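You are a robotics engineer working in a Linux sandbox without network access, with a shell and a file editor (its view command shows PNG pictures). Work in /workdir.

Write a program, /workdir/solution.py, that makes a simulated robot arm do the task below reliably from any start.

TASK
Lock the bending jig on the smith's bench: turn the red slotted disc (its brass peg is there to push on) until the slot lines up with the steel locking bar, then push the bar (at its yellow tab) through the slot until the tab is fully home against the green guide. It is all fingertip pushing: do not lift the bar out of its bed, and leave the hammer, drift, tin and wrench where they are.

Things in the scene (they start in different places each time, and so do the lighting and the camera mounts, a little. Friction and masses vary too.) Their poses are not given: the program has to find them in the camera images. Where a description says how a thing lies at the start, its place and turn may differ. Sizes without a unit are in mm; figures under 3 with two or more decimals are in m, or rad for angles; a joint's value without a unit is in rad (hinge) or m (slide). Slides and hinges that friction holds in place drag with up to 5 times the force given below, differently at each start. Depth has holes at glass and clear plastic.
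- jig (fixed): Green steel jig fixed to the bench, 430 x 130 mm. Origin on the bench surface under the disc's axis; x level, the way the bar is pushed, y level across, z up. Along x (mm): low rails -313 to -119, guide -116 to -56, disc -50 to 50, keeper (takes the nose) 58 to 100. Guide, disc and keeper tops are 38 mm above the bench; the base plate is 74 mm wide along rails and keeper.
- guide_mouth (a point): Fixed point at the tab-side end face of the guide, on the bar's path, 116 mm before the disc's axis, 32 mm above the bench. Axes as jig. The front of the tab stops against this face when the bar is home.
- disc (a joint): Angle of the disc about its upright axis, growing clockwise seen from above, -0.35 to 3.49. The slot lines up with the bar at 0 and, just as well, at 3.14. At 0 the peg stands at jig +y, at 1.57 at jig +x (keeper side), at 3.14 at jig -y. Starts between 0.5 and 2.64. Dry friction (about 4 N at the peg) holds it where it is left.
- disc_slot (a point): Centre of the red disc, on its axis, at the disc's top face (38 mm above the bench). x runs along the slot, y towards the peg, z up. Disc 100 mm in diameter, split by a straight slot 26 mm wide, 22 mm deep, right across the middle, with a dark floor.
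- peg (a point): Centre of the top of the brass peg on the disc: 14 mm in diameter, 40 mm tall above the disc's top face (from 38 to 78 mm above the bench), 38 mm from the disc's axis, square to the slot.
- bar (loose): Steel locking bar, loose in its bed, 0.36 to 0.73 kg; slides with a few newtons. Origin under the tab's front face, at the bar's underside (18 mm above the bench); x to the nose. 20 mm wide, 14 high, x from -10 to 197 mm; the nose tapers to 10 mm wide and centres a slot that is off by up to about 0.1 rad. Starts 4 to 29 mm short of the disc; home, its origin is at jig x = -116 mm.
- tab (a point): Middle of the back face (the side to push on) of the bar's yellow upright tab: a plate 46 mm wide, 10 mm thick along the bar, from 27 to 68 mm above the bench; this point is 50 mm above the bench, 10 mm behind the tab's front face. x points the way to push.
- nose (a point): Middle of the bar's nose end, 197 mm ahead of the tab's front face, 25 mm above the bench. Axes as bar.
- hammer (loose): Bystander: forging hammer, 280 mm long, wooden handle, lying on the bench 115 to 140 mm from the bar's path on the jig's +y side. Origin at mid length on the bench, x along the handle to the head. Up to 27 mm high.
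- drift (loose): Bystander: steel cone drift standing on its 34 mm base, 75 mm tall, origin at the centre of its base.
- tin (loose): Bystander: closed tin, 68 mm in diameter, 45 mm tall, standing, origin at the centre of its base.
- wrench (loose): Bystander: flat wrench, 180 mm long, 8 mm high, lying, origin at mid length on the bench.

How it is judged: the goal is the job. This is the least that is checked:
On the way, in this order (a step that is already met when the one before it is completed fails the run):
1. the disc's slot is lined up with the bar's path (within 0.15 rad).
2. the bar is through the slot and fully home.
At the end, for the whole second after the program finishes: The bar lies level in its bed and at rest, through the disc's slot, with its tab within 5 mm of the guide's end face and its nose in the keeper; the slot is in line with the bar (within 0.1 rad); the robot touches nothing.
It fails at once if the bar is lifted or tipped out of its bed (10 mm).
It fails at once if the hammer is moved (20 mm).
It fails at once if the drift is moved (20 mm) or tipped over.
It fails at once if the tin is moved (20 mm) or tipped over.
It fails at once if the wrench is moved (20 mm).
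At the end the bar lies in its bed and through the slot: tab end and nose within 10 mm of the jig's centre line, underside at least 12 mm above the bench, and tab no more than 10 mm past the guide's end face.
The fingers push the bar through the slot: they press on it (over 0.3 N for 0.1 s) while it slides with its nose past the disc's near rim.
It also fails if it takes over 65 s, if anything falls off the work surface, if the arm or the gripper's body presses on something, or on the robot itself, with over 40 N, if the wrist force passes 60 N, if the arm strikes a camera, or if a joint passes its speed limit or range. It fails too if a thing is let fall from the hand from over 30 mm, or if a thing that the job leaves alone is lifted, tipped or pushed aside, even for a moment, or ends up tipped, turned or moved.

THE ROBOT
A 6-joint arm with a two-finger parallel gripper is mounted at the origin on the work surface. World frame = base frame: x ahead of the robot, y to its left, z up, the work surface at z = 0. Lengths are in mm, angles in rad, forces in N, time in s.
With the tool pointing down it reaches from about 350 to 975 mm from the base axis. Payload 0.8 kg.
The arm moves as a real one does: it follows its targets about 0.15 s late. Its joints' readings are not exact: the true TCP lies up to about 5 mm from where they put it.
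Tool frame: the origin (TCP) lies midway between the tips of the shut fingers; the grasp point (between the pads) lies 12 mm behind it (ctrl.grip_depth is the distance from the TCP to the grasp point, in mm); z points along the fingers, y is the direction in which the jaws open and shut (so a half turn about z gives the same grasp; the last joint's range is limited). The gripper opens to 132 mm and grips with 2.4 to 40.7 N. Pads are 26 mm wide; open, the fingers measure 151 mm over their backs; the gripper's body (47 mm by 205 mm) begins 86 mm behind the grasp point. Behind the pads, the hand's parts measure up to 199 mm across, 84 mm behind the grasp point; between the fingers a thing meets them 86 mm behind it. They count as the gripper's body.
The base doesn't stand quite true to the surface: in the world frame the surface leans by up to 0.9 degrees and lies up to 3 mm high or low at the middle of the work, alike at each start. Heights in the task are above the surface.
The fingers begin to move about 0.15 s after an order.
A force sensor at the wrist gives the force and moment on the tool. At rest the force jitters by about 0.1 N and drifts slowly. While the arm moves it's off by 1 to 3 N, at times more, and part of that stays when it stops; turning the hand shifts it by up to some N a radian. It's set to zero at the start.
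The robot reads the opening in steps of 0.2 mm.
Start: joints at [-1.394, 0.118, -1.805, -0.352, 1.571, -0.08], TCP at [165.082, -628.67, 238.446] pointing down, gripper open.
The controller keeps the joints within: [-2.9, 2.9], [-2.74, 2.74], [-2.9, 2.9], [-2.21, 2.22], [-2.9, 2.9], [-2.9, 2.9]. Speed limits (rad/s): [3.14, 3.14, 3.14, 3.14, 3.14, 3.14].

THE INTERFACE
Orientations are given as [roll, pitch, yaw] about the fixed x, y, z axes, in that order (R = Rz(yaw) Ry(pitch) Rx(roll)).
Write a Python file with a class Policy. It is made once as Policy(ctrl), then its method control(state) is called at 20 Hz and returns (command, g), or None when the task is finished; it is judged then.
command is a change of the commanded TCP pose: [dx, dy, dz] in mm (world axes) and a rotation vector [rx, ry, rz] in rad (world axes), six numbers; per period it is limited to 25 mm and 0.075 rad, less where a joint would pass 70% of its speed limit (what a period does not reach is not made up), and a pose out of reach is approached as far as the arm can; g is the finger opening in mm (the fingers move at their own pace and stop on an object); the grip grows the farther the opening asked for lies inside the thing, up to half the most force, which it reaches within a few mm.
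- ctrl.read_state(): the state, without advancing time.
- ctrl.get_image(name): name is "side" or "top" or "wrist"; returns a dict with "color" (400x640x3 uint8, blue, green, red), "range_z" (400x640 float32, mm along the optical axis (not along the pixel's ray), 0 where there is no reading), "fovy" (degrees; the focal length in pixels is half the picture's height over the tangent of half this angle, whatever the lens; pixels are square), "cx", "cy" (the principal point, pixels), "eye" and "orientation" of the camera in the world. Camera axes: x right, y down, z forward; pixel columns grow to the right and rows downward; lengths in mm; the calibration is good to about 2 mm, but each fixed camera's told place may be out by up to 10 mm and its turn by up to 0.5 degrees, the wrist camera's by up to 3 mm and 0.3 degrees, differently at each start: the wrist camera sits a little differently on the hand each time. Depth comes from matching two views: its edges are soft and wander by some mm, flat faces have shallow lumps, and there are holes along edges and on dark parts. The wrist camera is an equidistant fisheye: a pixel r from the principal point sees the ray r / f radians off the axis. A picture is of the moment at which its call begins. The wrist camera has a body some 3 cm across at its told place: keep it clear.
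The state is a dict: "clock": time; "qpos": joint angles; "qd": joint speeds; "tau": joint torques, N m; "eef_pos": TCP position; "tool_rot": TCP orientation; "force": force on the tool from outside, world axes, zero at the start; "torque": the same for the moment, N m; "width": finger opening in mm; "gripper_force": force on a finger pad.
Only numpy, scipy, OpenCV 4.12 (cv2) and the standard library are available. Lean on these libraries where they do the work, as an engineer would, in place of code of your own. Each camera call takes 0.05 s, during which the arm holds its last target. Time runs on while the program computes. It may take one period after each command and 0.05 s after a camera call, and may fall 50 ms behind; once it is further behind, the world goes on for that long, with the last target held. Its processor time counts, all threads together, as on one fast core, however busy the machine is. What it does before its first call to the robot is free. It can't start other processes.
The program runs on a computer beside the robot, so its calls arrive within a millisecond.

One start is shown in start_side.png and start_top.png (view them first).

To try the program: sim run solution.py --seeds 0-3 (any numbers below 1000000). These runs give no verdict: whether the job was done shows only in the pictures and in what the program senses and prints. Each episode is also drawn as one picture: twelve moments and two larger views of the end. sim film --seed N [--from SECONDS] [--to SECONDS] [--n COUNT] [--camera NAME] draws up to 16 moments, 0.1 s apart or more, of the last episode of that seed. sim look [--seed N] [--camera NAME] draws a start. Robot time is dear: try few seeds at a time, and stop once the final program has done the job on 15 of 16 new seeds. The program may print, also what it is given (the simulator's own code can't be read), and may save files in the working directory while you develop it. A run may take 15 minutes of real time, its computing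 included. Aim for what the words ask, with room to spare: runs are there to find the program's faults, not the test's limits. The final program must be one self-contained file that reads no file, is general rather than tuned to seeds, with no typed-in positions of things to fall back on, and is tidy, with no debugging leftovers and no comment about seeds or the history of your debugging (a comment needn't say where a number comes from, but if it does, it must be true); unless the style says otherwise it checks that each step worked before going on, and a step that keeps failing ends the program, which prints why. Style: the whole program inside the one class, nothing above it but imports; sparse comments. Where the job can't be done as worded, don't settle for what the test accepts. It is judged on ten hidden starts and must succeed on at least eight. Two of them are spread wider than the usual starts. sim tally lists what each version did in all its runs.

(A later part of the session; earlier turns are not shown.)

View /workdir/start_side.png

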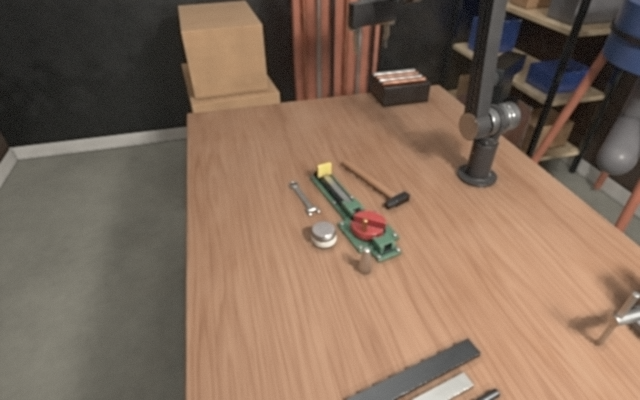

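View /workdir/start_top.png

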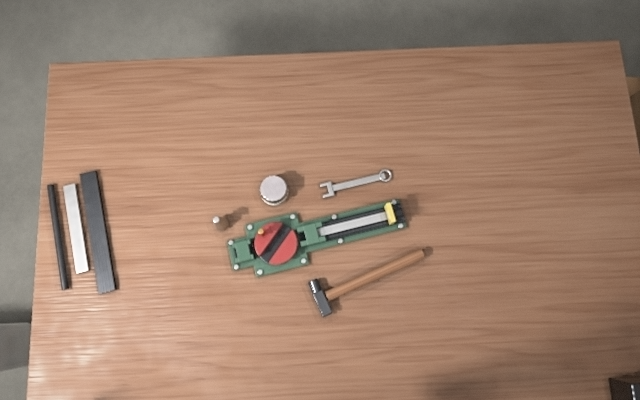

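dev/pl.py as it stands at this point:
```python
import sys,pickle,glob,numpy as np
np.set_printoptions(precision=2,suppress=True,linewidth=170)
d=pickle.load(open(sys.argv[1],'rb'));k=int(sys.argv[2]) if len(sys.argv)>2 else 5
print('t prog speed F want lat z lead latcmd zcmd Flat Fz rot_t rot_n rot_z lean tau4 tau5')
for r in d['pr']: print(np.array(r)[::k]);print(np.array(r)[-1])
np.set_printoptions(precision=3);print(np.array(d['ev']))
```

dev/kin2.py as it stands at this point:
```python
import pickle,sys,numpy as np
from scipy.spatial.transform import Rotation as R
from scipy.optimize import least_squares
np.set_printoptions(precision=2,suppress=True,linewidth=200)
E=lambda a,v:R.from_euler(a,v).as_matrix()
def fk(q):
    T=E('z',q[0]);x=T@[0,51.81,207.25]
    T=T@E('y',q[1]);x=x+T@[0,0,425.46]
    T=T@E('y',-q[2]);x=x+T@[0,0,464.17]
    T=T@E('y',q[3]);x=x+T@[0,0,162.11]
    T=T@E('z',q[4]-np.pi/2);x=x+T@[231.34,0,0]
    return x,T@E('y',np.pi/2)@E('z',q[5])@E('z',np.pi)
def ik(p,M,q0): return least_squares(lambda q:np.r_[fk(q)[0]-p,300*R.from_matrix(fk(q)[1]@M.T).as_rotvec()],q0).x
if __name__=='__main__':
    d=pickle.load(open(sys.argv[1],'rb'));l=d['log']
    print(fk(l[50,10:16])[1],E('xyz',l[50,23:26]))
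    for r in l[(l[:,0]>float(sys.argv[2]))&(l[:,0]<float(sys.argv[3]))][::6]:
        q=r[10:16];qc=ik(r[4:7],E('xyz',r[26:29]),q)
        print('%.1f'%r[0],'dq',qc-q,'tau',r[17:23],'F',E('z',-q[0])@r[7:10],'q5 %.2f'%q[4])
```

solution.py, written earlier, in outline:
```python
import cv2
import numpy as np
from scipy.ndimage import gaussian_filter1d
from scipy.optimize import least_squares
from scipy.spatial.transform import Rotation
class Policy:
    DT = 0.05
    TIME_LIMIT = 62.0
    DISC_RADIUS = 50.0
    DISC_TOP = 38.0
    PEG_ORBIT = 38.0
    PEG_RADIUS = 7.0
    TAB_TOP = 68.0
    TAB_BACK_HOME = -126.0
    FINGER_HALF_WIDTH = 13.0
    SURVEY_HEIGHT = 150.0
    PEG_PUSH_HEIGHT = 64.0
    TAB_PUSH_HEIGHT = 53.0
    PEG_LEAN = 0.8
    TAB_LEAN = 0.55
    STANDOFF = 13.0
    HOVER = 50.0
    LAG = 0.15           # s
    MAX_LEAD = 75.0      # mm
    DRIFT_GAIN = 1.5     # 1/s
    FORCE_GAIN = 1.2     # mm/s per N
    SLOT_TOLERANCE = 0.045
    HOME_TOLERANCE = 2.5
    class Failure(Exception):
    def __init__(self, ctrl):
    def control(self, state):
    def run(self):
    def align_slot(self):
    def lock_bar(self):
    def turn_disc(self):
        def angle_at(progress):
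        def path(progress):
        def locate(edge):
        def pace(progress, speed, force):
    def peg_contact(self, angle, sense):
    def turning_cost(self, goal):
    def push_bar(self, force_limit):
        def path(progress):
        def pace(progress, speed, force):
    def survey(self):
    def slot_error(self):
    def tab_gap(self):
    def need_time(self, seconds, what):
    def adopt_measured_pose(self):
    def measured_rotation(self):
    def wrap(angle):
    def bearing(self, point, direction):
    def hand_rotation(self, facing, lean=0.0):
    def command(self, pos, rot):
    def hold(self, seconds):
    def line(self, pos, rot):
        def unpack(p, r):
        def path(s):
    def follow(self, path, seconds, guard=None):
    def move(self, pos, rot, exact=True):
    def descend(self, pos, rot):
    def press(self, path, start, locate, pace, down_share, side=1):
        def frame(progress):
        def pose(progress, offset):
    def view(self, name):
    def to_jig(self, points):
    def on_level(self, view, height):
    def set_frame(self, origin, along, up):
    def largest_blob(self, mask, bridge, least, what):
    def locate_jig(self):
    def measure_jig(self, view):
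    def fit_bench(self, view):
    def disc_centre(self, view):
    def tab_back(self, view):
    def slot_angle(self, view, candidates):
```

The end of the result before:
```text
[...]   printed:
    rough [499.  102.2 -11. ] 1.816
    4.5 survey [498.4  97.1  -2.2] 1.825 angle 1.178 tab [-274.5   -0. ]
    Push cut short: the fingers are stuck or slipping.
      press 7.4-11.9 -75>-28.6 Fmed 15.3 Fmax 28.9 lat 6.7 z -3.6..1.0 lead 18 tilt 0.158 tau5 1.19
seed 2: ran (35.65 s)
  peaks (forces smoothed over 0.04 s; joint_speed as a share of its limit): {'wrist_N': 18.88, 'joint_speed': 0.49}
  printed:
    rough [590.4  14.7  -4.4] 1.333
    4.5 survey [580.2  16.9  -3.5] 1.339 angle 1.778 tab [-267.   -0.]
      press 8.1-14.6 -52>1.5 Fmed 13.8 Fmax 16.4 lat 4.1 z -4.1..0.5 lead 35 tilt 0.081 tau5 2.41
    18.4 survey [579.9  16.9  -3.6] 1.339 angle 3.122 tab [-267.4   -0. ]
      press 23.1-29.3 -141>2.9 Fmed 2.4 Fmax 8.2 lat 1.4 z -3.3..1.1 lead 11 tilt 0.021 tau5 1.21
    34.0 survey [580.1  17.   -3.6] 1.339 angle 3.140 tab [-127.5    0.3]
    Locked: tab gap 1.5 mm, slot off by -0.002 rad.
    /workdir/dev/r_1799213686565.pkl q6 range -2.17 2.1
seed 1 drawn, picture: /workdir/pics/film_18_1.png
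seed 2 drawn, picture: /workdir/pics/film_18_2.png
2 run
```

```bash
cd /workdir; python3 dev/pl.py dev/r_1799213686565.pkl 4; sim film --seed 1 --from 9 --to 12.4 --n 12 --camera wrist
```

View /workdir/pics/film_18_2.png

View /workdir/pics/film_18_1.png

```text
t prog speed F want lat z lead latcmd zcmd Flat Fz rot_t rot_n rot_z lean tau4 tau5
[[  8.05 -65.58   0.     0.    16.    -0.59  -1.59 -13.     0.     0.03   0.     0.    -0.     0.     0.     0.4   -2.78  -0.23]
 [  8.25 -65.75  -1.08   0.13  16.    -0.68  -2.38  -9.8    0.18   0.55   0.13  -0.08  -0.     0.     0.     0.4   -2.23  -0.2 ]
 [  8.45 -65.82   0.55  -0.3   16.    -0.98  -4.15  -6.6    0.41   1.46  -0.19  -0.58  -0.01   0.01   0.     0.4   -1.42  -0.03]
 [  8.65 -60.53  22.76  -0.21  16.    -0.13  -1.07  -3.4    0.59   2.35  -0.05  -0.16  -0.     0.     0.     0.4   -1.33  -0.03]
 [  8.85 -56.38  20.57   0.13  16.    -0.18   0.24  -0.2    0.62   2.49  -0.05  -0.03  -0.     0.     0.     0.4   -1.33  -0.03]
 [  9.05 -52.59  19.77  -0.    16.    -1.14  -0.16   3.04   0.9    2.41  -0.24   0.08  -0.    -0.    -0.01   0.4   -2.78  -0.27]
 [  9.25 -47.19  20.77   3.18  16.    -4.08  -0.66   1.62   1.73   2.43  -0.29   1.85  -0.     0.04   0.04   0.48  -2.65  -0.5 ]
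 [  9.45 -47.12  10.98   1.25  16.     1.99  -1.     4.8    2.03   2.72   0.8    0.45  -0.    -0.01  -0.03   0.48  -2.82  -0.51]
 [  9.65 -46.4    4.51   7.87  16.     1.94  -1.31   7.23   1.21   2.95  -1.96   4.2    0.    -0.01  -0.03   0.5   -2.73  -0.7 ]
 [  9.85 -46.14   1.77  12.37  16.     1.99  -1.45  10.13  -0.09   3.24  -3.65   7.01   0.    -0.01  -0.03   0.5   -2.55  -0.61]
 [ 10.05 -44.93   6.46  12.44  16.     2.15  -1.41  12.1   -1.56   3.54  -3.74   7.16   0.     0.01   0.01   0.52  -2.61  -0.43]
 [ 10.25 -42.5   13.    12.39  16.     2.36  -1.37  12.86  -3.15   3.8   -3.71   7.18   0.01   0.04   0.05   0.56  -2.38  -1.04]
 [ 10.45 -39.89  12.54  13.05  16.     2.42  -1.33  13.31  -4.74   4.    -2.23   6.64   0.02   0.04   0.05   0.59  -1.96  -1.33]
 [ 10.65 -37.86  10.55  12.95  16.     2.42  -1.25  14.44  -5.97   4.02  -1.26   5.84   0.02   0.03   0.03   0.62  -1.    -1.55]
 [ 10.85 -35.7   10.84  13.06  16.     2.51  -1.19  15.48  -6.99   3.95  -1.54   6.47   0.02   0.04   0.03   0.65  -0.9   -1.7 ]
 [ 11.05 -33.69   9.83  13.85  16.     2.56  -1.2   16.61  -8.08   3.97  -0.47   6.7    0.03   0.04   0.03   0.67  -0.79  -1.83]
 [ 11.25 -31.7    9.9   13.91  16.     2.6   -1.12  17.83  -8.98   3.88  -0.51   6.31   0.03   0.05   0.03   0.69  -0.7   -1.94]
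 [ 11.45 -29.71  10.    13.92  16.     2.68  -1.11  19.02  -9.85   3.76   0.33   6.83   0.02   0.05   0.05   0.71  -0.58  -2.07]
 [ 11.65 -27.85   9.37  13.91  16.     2.72  -1.06  20.34 -10.56   3.63   1.02   6.32   0.03   0.06   0.05   0.73  -0.49  -2.2 ]
 [ 11.85 -25.96   9.47  13.77  16.     2.75  -1.01  21.66 -11.04   3.44   1.96   6.79   0.03   0.06   0.05   0.74  -0.39  -2.31]
 [ 12.05 -23.84  10.68  14.48  16.     2.81  -1.    22.74 -11.36   3.36   2.82   6.79   0.03   0.07   0.05   0.76  -0.17  -2.33]
 [ 12.25 -21.28  12.74  14.6   16.     2.85  -1.    23.35 -11.47   3.17   4.2    7.09   0.03   0.07   0.06   0.77   0.12  -2.31]
 [ 12.45 -18.75  11.7   14.84  16.     2.81  -0.93  23.88 -11.49   3.11   4.97   7.09   0.02   0.07   0.05   0.78   0.27  -2.23]
 [ 12.7  -17.11   7.    14.41  16.     2.76  -0.8   25.55 -11.04   2.81   5.35   6.37   0.03   0.07   0.02   0.79   0.29  -2.29]
 [ 12.9  -16.57   2.96  14.81  16.     2.79  -0.77  28.3  -10.52   2.35   4.94   5.71   0.03   0.06   0.01   0.79   0.22  -2.26]
 [ 13.1  -16.2    2.71  15.11  16.     2.85  -0.76  31.24 -10.     1.82   4.97   5.89   0.02   0.07   0.02   0.79  -0.48  -2.27]
 [ 13.35 -13.87   8.69  15.    16.     3.06  -0.69  32.33  -9.12   1.2    5.11   4.4    0.02   0.07   0.07   0.8    0.28  -2.39]
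 [ 13.6  -11.19  10.83  14.62  16.     3.12  -0.6   32.79  -9.     0.37   5.38   4.29   0.03   0.07   0.07   0.8    0.52  -2.29]
 [ 13.85  -8.97   9.19  15.13  16.     3.    -0.36  33.66  -8.69  -0.72   8.21   2.31   0.03   0.07   0.05   0.8    0.96  -1.86]
 [ 14.1   -7.26   7.29  15.74  14.55   2.94  -0.22  35.16  -7.41  -2.39   9.71   0.96   0.03   0.08   0.04   0.8    1.22  -1.98]
 [ 14.35  -3.07  16.31  15.73   8.99   3.27  -0.19  33.84  -5.12  -4.35   7.95   1.     0.03   0.07   0.09   0.79   1.42  -1.73]
 [ 14.6    1.48  17.93  15.59   0.     3.6   -0.19  30.92  -2.45  -6.31   5.85   1.87   0.03   0.04   0.15   0.77   1.43  -1.38]]
[14.6   1.48 17.93 15.59  0.    3.6  -0.19 30.92 -2.45 -6.31  5.85  1.87  0.03  0.04  0.15  0.77  1.43 -1.38]
[[  23.15 -153.8     0.      0.     30.     -0.69    0.17  -13.      0.     -0.04    0.      0.     -0.     -0.     -0.      0.55   -2.32    0.43]
 [  23.35 -152.35    9.67    0.11   30.     -0.2    -0.8    -7.      0.19   -0.04   -0.19    0.04    0.     -0.     -0.      0.55   -2.29    0.47]
 [  23.55 -145.57   29.87    0.15   30.      0.47   -2.97   -1.      0.17    0.46   -0.3    -0.32    0.     -0.01   -0.      0.55   -2.31    0.45]
 [  23.75 -139.53   29.12   -0.54   30.      0.03   -1.48    3.16   -0.03    1.36   -0.57    0.11    0.     -0.01   -0.      0.55   -2.27    0.46]
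 [  23.95 -137.18   17.04    2.46   30.      1.2    -0.77    6.82   -0.11    1.69    0.15   -1.5     0.01    0.01   -0.01    0.55   -2.19    0.97]
 [  24.15 -128.88   36.13    1.24   30.      0.33    0.46    4.52   -0.46    1.79   -0.06   -1.78    0.     -0.     -0.      0.55   -2.31    0.91]
 [  24.35 -122.34   34.76    1.85   30.     -0.4     1.07    3.97   -0.47    1.57    0.34   -1.63    0.     -0.     -0.      0.55   -2.36    0.91]
 [  24.55 -116.5    30.22    1.83   30.     -0.63    1.11    4.14   -0.31    1.23   -0.28   -1.4     0.     -0.     -0.      0.55   -2.3     0.93]
 [  24.75 -110.49   29.56    1.85   30.     -0.75    1.08    4.12   -0.11    0.89    0.14   -1.69   -0.     -0.     -0.      0.55   -2.26    0.92]
 [  24.95 -104.46   30.28    1.16   30.     -0.78    0.99    4.09    0.12    0.57   -0.14   -1.12   -0.     -0.     -0.      0.55   -2.23    0.89]
 [  25.15  -98.38   30.6     1.62   30.     -0.79    0.94    4.02    0.36    0.27    0.01   -0.86   -0.     -0.     -0.      0.55   -2.17    0.85]
 [  25.35  -92.28   30.46    2.68   30.     -0.76    0.87    3.91    0.6    -0.02    0.45   -0.21   -0.     -0.     -0.      0.55   -2.06    0.82]
 [  25.55  -86.21   30.3     2.58   30.     -0.72    0.78    3.85    0.83   -0.28    0.16    0.97   -0.     -0.01   -0.      0.55   -1.96    0.79]
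 [  25.75  -80.2    30.07    2.8    30.     -0.6     0.68    3.83    1.04   -0.47   -0.25    1.92   -0.     -0.01   -0.      0.55   -1.87    0.75]
 [  25.95  -74.17   30.09    2.84   30.     -0.45    0.55    3.8     1.2    -0.58    0.12    2.18   -0.     -0.01   -0.      0.55   -1.77    0.71]
 [  26.15  -68.12   30.26    2.97   30.     -0.22    0.38    3.76    1.32   -0.59    0.13    2.46   -0.     -0.01   -0.      0.55   -1.67    0.66]
 [  26.35  -62.01   30.73    3.04   30.      0.35   -0.14    3.65    1.36   -0.49   -0.12    2.74   -0.     -0.01   -0.      0.55   -1.66    0.65]
 [  26.55  -55.92   30.32    3.26   30.      0.72   -0.4     3.55    1.2    -0.26   -0.01    2.68   -0.     -0.01   -0.      0.55   -1.69    0.63]
 [  26.75  -49.84   30.49    3.25   30.      0.79   -0.43    3.48    0.98    0.02   -0.08    2.96   -0.     -0.     -0.      0.55   -1.73    0.66]
 [  26.95  -43.86   29.99    3.22   30.      0.81   -0.4     3.5     0.74    0.31    0.22    2.23    0.     -0.     -0.      0.55   -1.8     0.7 ]
 [  27.15  -37.82   30.13    2.67   30.      0.78   -0.39    3.45    0.51    0.5    -0.1     1.66    0.     -0.     -0.      0.55   -1.9     0.71]
 [  27.35  -31.78   30.28    2.46   30.      0.72   -0.41    3.42    0.28    0.65    0.25    1.12    0.     -0.     -0.      0.55   -1.97    0.75]
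 [  27.55  -25.8    30.06    2.65   30.      0.56   -0.35    3.43    0.1     0.77    0.19    0.86    0.     -0.     -0.      0.55   -2.08    0.81]
 [  27.75  -19.8    30.12    1.8    30.      0.46   -0.3     3.43   -0.05    0.86    0.19    0.3     0.     -0.     -0.      0.55   -2.19    0.85]
 [  27.95  -13.72   30.41    1.83   18.      0.      0.13    3.36   -0.15    0.9     0.17    0.12    0.     -0.     -0.      0.55   -2.23    0.85]
 [  28.15   -8.56   24.5     2.33   18.     -0.37    0.55    1.79   -0.06    0.75    0.24    0.15   -0.     -0.01   -0.      0.55   -2.25    0.85]
 [  28.35   -5.08   19.26    2.31   18.     -0.44    0.51    1.91    0.07    0.58    0.05    0.59   -0.     -0.     -0.      0.55   -2.26    0.86]
 [  28.55   -1.59   17.54    2.09   18.     -0.39    0.42    2.02    0.19    0.44    0.11    0.46   -0.     -0.     -0.      0.55   -2.26    0.88]
 [  28.75    2.09   17.94    1.98   18.     -0.33    0.35    1.95    0.29    0.32   -0.04    0.29   -0.     -0.     -0.      0.55   -2.25    0.85]
 [  28.95    2.71    3.88    4.46   18.     -0.61    0.18    4.92    0.45    0.27    0.49    1.87   -0.01    0.      0.      0.55   -1.97    0.98]
 [  29.15    2.85    0.99    6.75   18.     -0.71    0.08    8.38    0.83    0.49    1.32    3.6    -0.01    0.01    0.      0.55   -1.78    1.07]]
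[29.3   2.9   0.4   8.25  0.   -0.69  0.08 11.04  1.24  0.75  1.25  3.57 -0.01  0.02  0.    0.55 -1.64  1.21]
[[12.6    2.679  2.567]
 [13.25   2.749  2.637]
 [13.5    2.815  2.711]
 [13.75   2.881  2.779]
 [14.     2.928  2.824]
 [14.25   3.006  2.906]
 [14.5    3.131  3.047]]
picture: /workdir/pics/part_1_1.png
```

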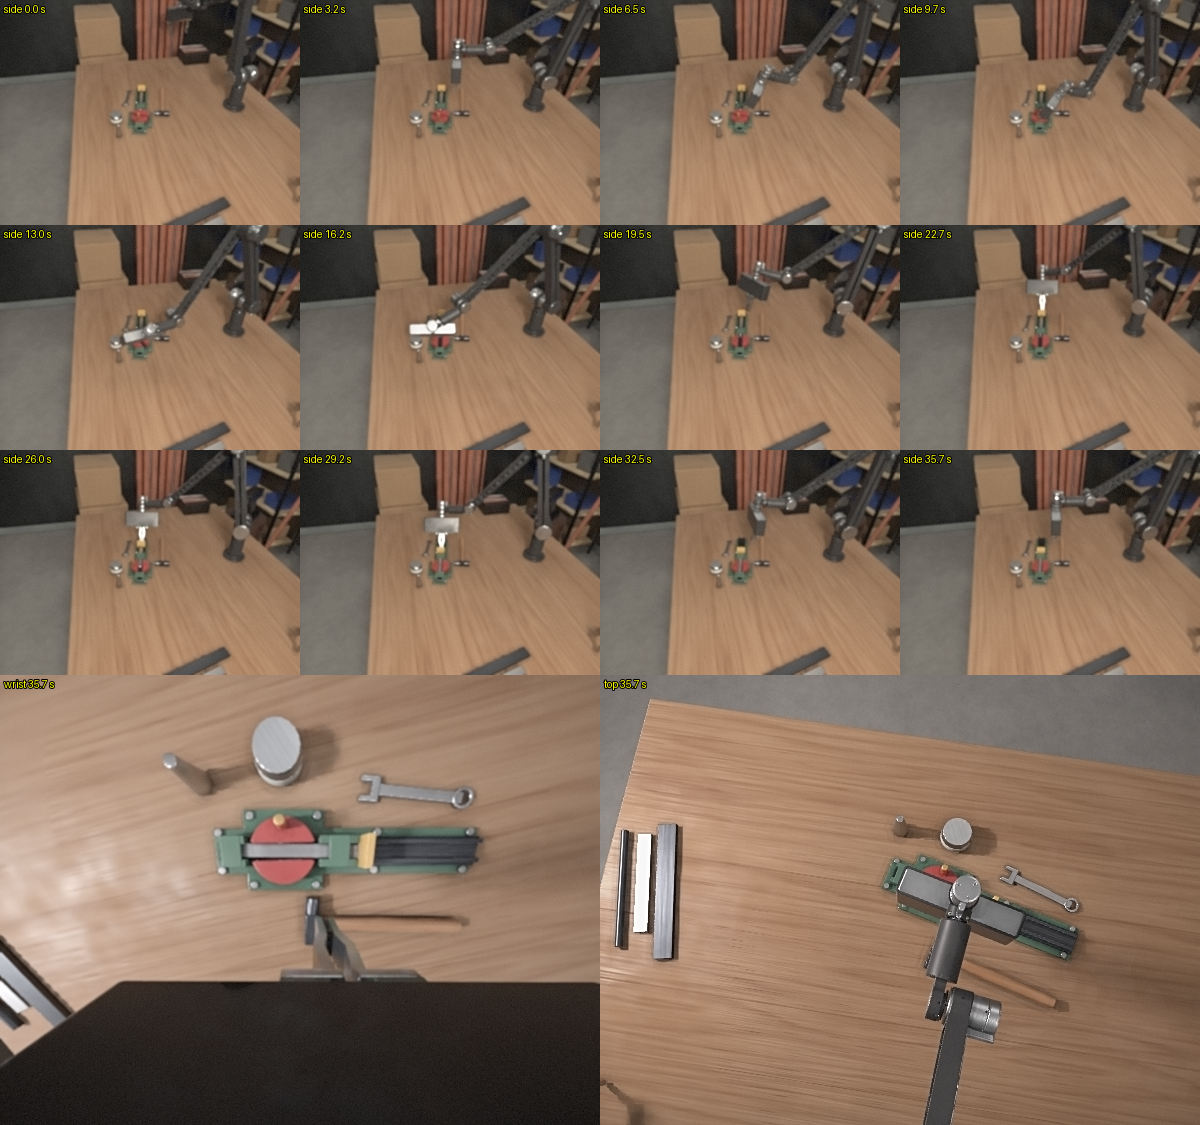

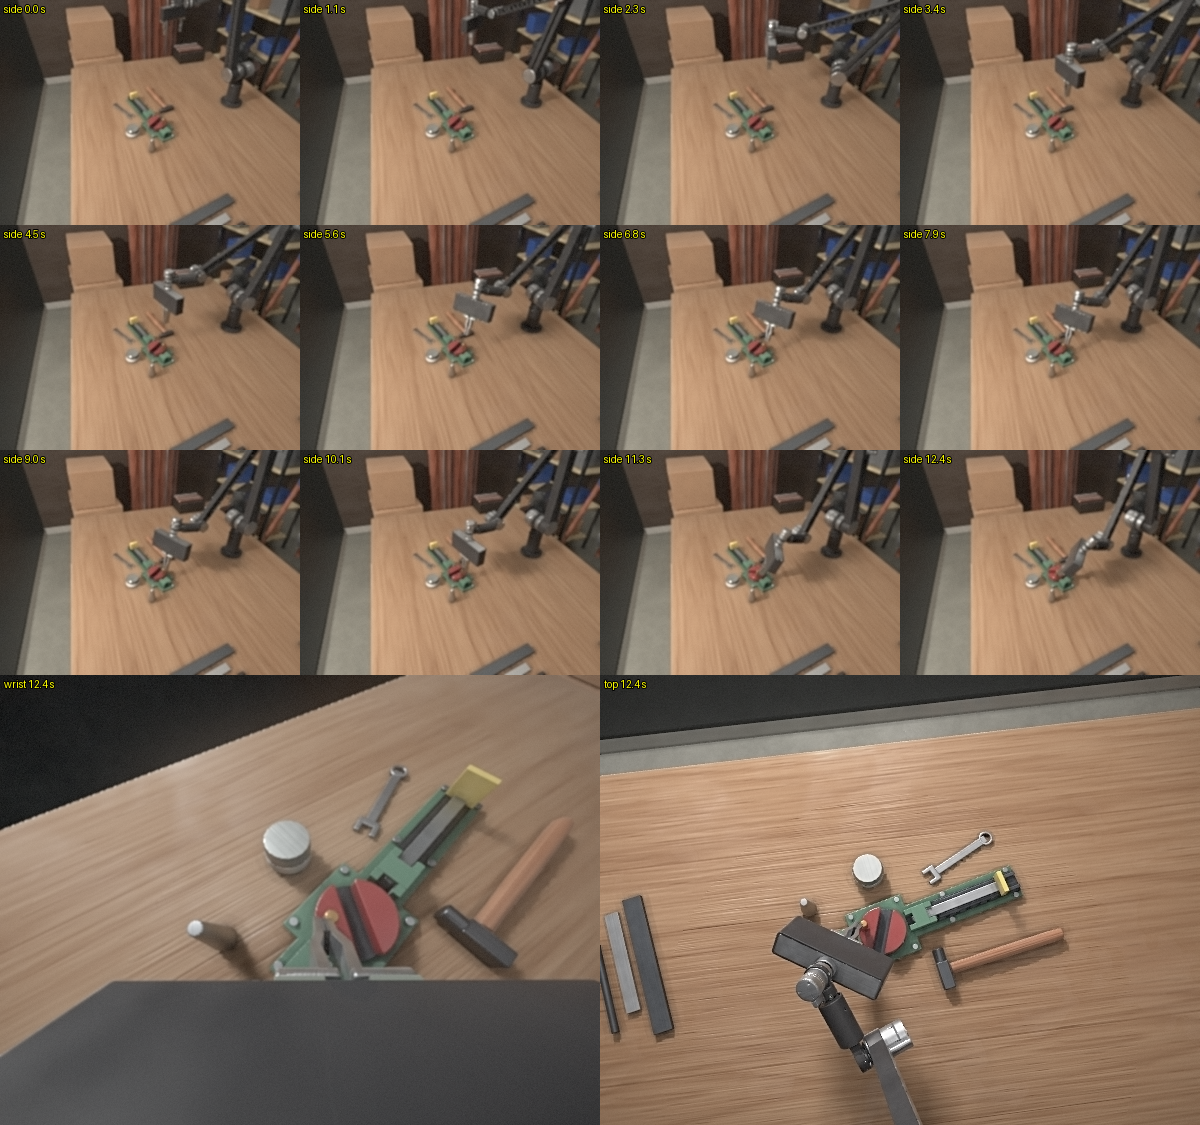

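```bash
cd /workdir; cat > dev/ws.py <<'E'
import sys;sys.path[:0]=['.','dev']
from kin2 import *
from solution import Policy
p=Policy(None)
def run(o,yaw,a0,goal,lean):
    p.set_frame(np.array([*o,0.]),np.array([np.cos(yaw),np.sin(yaw),0]),np.array([0,0,1.]))
    sense=np.sign(goal-a0);q=None;out=[]
    for a in np.linspace(a0,goal,12):
        pt,t=p.peg_contact(a,sense);b=p.bearing(pt,t);l=lean(b)
        rot=p.hand_rotation(t,l);pos=pt-rot.apply([13,0,0])
        if q is None:q=np.array([np.arctan2(o[1],o[0]),.2,-2.1,-.7,1.57,-b])
        q=ik(pos,rot.as_matrix(),q)
        J=np.array([(fk(q+1e-5*e)[0]-fk(q)[0])/1e-5 for e in np.eye(6)])/1000
        tz=rot.apply([0,0,1]);T=E('z',q[0])@E('y',q[1]-q[2]+q[3]);ax5=T[:,2]
        j4=pos-231.34*tz-162.11*ax5
        g=np.cross(tz,[0,0,-0.8])@ax5
        t5=lambda k:abs(J[4]@(21*t+[0,0,-21*k])-g)
        out.append([a,b,l,*q,j4[2],np.hypot(*j4[:2]),t5(0),t5(.5),abs(J[3]@(21*t+[0,0,-10]))])
    print('a b lean q1..6 j4z j4r tau5(0) tau5(.5) tau4');print(np.array(out))
if __name__=='__main__':
    run((498,97),1.825,1.178,np.pi,lambda b:.8*abs(np.sin(b)))
    run((498,97),1.825,1.178,np.pi,lambda b:.8*np.sin(b)**2)
    run((498,97),1.825,1.178,0,lambda b:.8*abs(np.sin(b)))
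    run((580,17),1.339,1.778,np.pi,lambda b:.8*abs(np.sin(b)))
E
python3 dev/ws.py
```

View /workdir/pics/part_1_1.png

```text
a b lean q1..6 j4z j4r tau5(0) tau5(.5) tau4
[[  1.18   0.39   0.3    0.05   0.01  -2.57  -1.26   1.74  -0.57 239.9  256.09   2.64   2.24   0.99]
 [  1.36   0.21   0.16   0.12  -0.01  -2.5   -1.07   1.63  -0.34 265.32 283.76   1.65   1.52   2.06]
 [  1.54   0.02   0.02   0.16   0.    -2.39  -0.84   1.57  -0.13 292.11 320.17   0.64   0.63   3.09]
 [  1.71  -0.16   0.13   0.17   0.02  -2.44  -1.02   1.56   0.06 271.7  304.39   0.29   0.27   2.49]
 [  1.89  -0.33   0.26   0.2    0.07  -2.49  -1.24   1.5    0.26 243.34 288.54   1.27   1.11   1.55]
 [  2.07  -0.51   0.39   0.26   0.14  -2.51  -1.43   1.39   0.47 217.96 283.07   2.18   1.76   0.63]
 [  2.25  -0.68   0.51   0.32   0.22  -2.5   -1.54   1.24   0.68 199.06 287.62   2.91   2.17   0.14]
 [  2.43  -0.85   0.6    0.38   0.28  -2.47  -1.54   1.08   0.89 188.96 300.41   3.45   2.38   0.7 ]
 [  2.61  -1.02   0.68   0.42   0.3   -2.42  -1.44   0.94   1.11 189.31 319.44   3.82   2.45   1.07]
 [  2.78  -1.19   0.74   0.44   0.3   -2.36  -1.25   0.84   1.34 200.68 343.65   4.01   2.41   1.35]
 [  2.96  -1.36   0.78   0.45   0.29  -2.29  -1.     0.79   1.59 220.97 372.99   4.01   2.3    1.64]
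 [  3.14  -1.53   0.8    0.43   0.29  -2.2   -0.74   0.79   1.82 245.01 406.26   3.84   2.15   2.01]]
a b lean q1..6 j4z j4r tau5(0) tau5(.5) tau4
[[  1.18   0.39   0.12   0.11  -0.03  -2.48  -0.97   1.63  -0.54 276.17 289.31   2.52   2.37   2.01]
 [  1.36   0.21   0.03   0.14  -0.01  -2.42  -0.86   1.58  -0.32 289.66 310.7    1.56   1.53   2.81]
 [  1.54   0.02   0.     0.16   0.    -2.38  -0.81   1.57  -0.13 295.27 324.26   0.63   0.63   3.19]
 [  1.71  -0.16   0.02   0.17   0.02  -2.38  -0.84   1.57   0.06 291.87 326.91   0.27   0.27   3.12]
 [  1.89  -0.33   0.09   0.18   0.03  -2.4   -0.95   1.55   0.25 279.81 320.71   1.21   1.16   2.61]
 [  2.07  -0.51   0.19   0.21   0.07  -2.43  -1.1    1.49   0.45 261.03 311.63   2.15   1.95   1.77]
 [  2.25  -0.68   0.32   0.26   0.12  -2.45  -1.25   1.37   0.66 239.52 306.51   2.99   2.52   0.78]
 [  2.43  -0.85   0.46   0.33   0.19  -2.44  -1.35   1.21   0.88 220.44 309.94   3.62   2.8    0.12]
 [  2.61  -1.02   0.58   0.38   0.24  -2.41  -1.34   1.04   1.1  208.97 322.94   4.     2.81   0.81]
 [  2.78  -1.19   0.69   0.42   0.28  -2.36  -1.22   0.89   1.33 209.44 344.26   4.13   2.63   1.28]
 [  2.96  -1.36   0.76   0.44   0.29  -2.29  -1.     0.81   1.58 223.07 372.69   4.06   2.38   1.64]
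 [  3.14  -1.53   0.8    0.43   0.29  -2.2   -0.74   0.79   1.82 245.07 406.22   3.84   2.15   2.01]]
a b lean q1..6 j4z j4r tau5(0) tau5(.5) tau4
[[  1.18  -2.76   0.3    0.23   0.15  -2.13  -0.44   1.45   2.74 325.04 418.21   1.91   1.63   6.03]
 [  1.07  -2.65   0.38   0.25   0.17  -2.1   -0.37   1.39   2.67 327.47 429.41   2.18   1.78   5.73]
 [  0.96  -2.54   0.45   0.28   0.19  -2.08  -0.31   1.33   2.61 327.44 437.43   2.39   1.86   5.39]
 [  0.86  -2.43   0.52   0.31   0.2   -2.07  -0.27   1.26   2.55 325.22 441.74   2.57   1.89   5.01]
 [  0.75  -2.32   0.59   0.34   0.21  -2.08  -0.25   1.19   2.49 321.11 441.97   2.71   1.9    4.62]
 [  0.64  -2.21   0.64   0.37   0.21  -2.09  -0.25   1.12   2.44 315.38 437.92   2.83   1.88   4.22]
 [  0.54  -2.09   0.69   0.39   0.2   -2.11  -0.27   1.05   2.37 308.22 429.53   2.95   1.87   3.83]
 [  0.43  -1.98   0.73   0.41   0.19  -2.15  -0.31   0.98   2.3  299.7  416.91   3.08   1.87   3.44]
 [  0.32  -1.87   0.77   0.43   0.18  -2.2   -0.38   0.92   2.22 289.74 400.35   3.23   1.89   3.07]
 [  0.21  -1.75   0.79   0.45   0.17  -2.25  -0.47   0.86   2.12 278.11 380.41   3.41   1.94   2.72]
 [  0.11  -1.63   0.8    0.46   0.15  -2.32  -0.59   0.82   2.   264.6  358.03   3.6    2.02   2.39]
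 [  0.    -1.52   0.8    0.46   0.15  -2.38  -0.75   0.79   1.86 249.28 334.61   3.8    2.13   2.08]]
a b lean q1..6 j4z j4r tau5(0) tau5(.5) tau4
[[  1.78  -0.53   0.41   0.09   0.28  -2.33  -1.4    1.37   0.5  215.3  355.18   2.27   1.82   0.53]
 [  1.9   -0.65   0.49   0.13   0.32  -2.33  -1.46   1.27   0.63 201.62 357.88   2.76   2.09   0.01]
 [  2.03  -0.77   0.56   0.17   0.36  -2.31  -1.49   1.16   0.77 191.83 364.77   3.17   2.27   0.44]
 [  2.15  -0.89   0.62   0.2    0.39  -2.28  -1.47   1.06   0.91 186.57 375.14   3.49   2.37   0.78]
 [  2.27  -1.01   0.68   0.22   0.41  -2.25  -1.4    0.96   1.06 186.42 388.36   3.74   2.41   1.02]
 [  2.4   -1.13   0.72   0.24   0.42  -2.21  -1.29   0.88   1.22 191.7  404.03   3.91   2.41   1.22]
 [  2.52  -1.24   0.76   0.25   0.42  -2.16  -1.14   0.82   1.38 202.22 422.12   4.01   2.37   1.4 ]
 [  2.65  -1.36   0.78   0.25   0.42  -2.11  -0.97   0.79   1.55 216.89 442.68   4.01   2.3    1.6 ]
 [  2.77  -1.48   0.8    0.25   0.42  -2.05  -0.79   0.78   1.72 233.84 465.36   3.92   2.21   1.83]
 [  2.89  -1.59   0.8    0.23   0.42  -1.98  -0.62   0.79   1.88 251.02 489.04   3.77   2.11   2.11]
 [  3.02  -1.71   0.79   0.22   0.43  -1.92  -0.47   0.83   2.02 266.94 512.05   3.59   2.03   2.44]
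 [  3.14  -1.83   0.77   0.19   0.45  -1.85  -0.35   0.88   2.13 280.95 532.64   3.41   1.97   2.79]]
```

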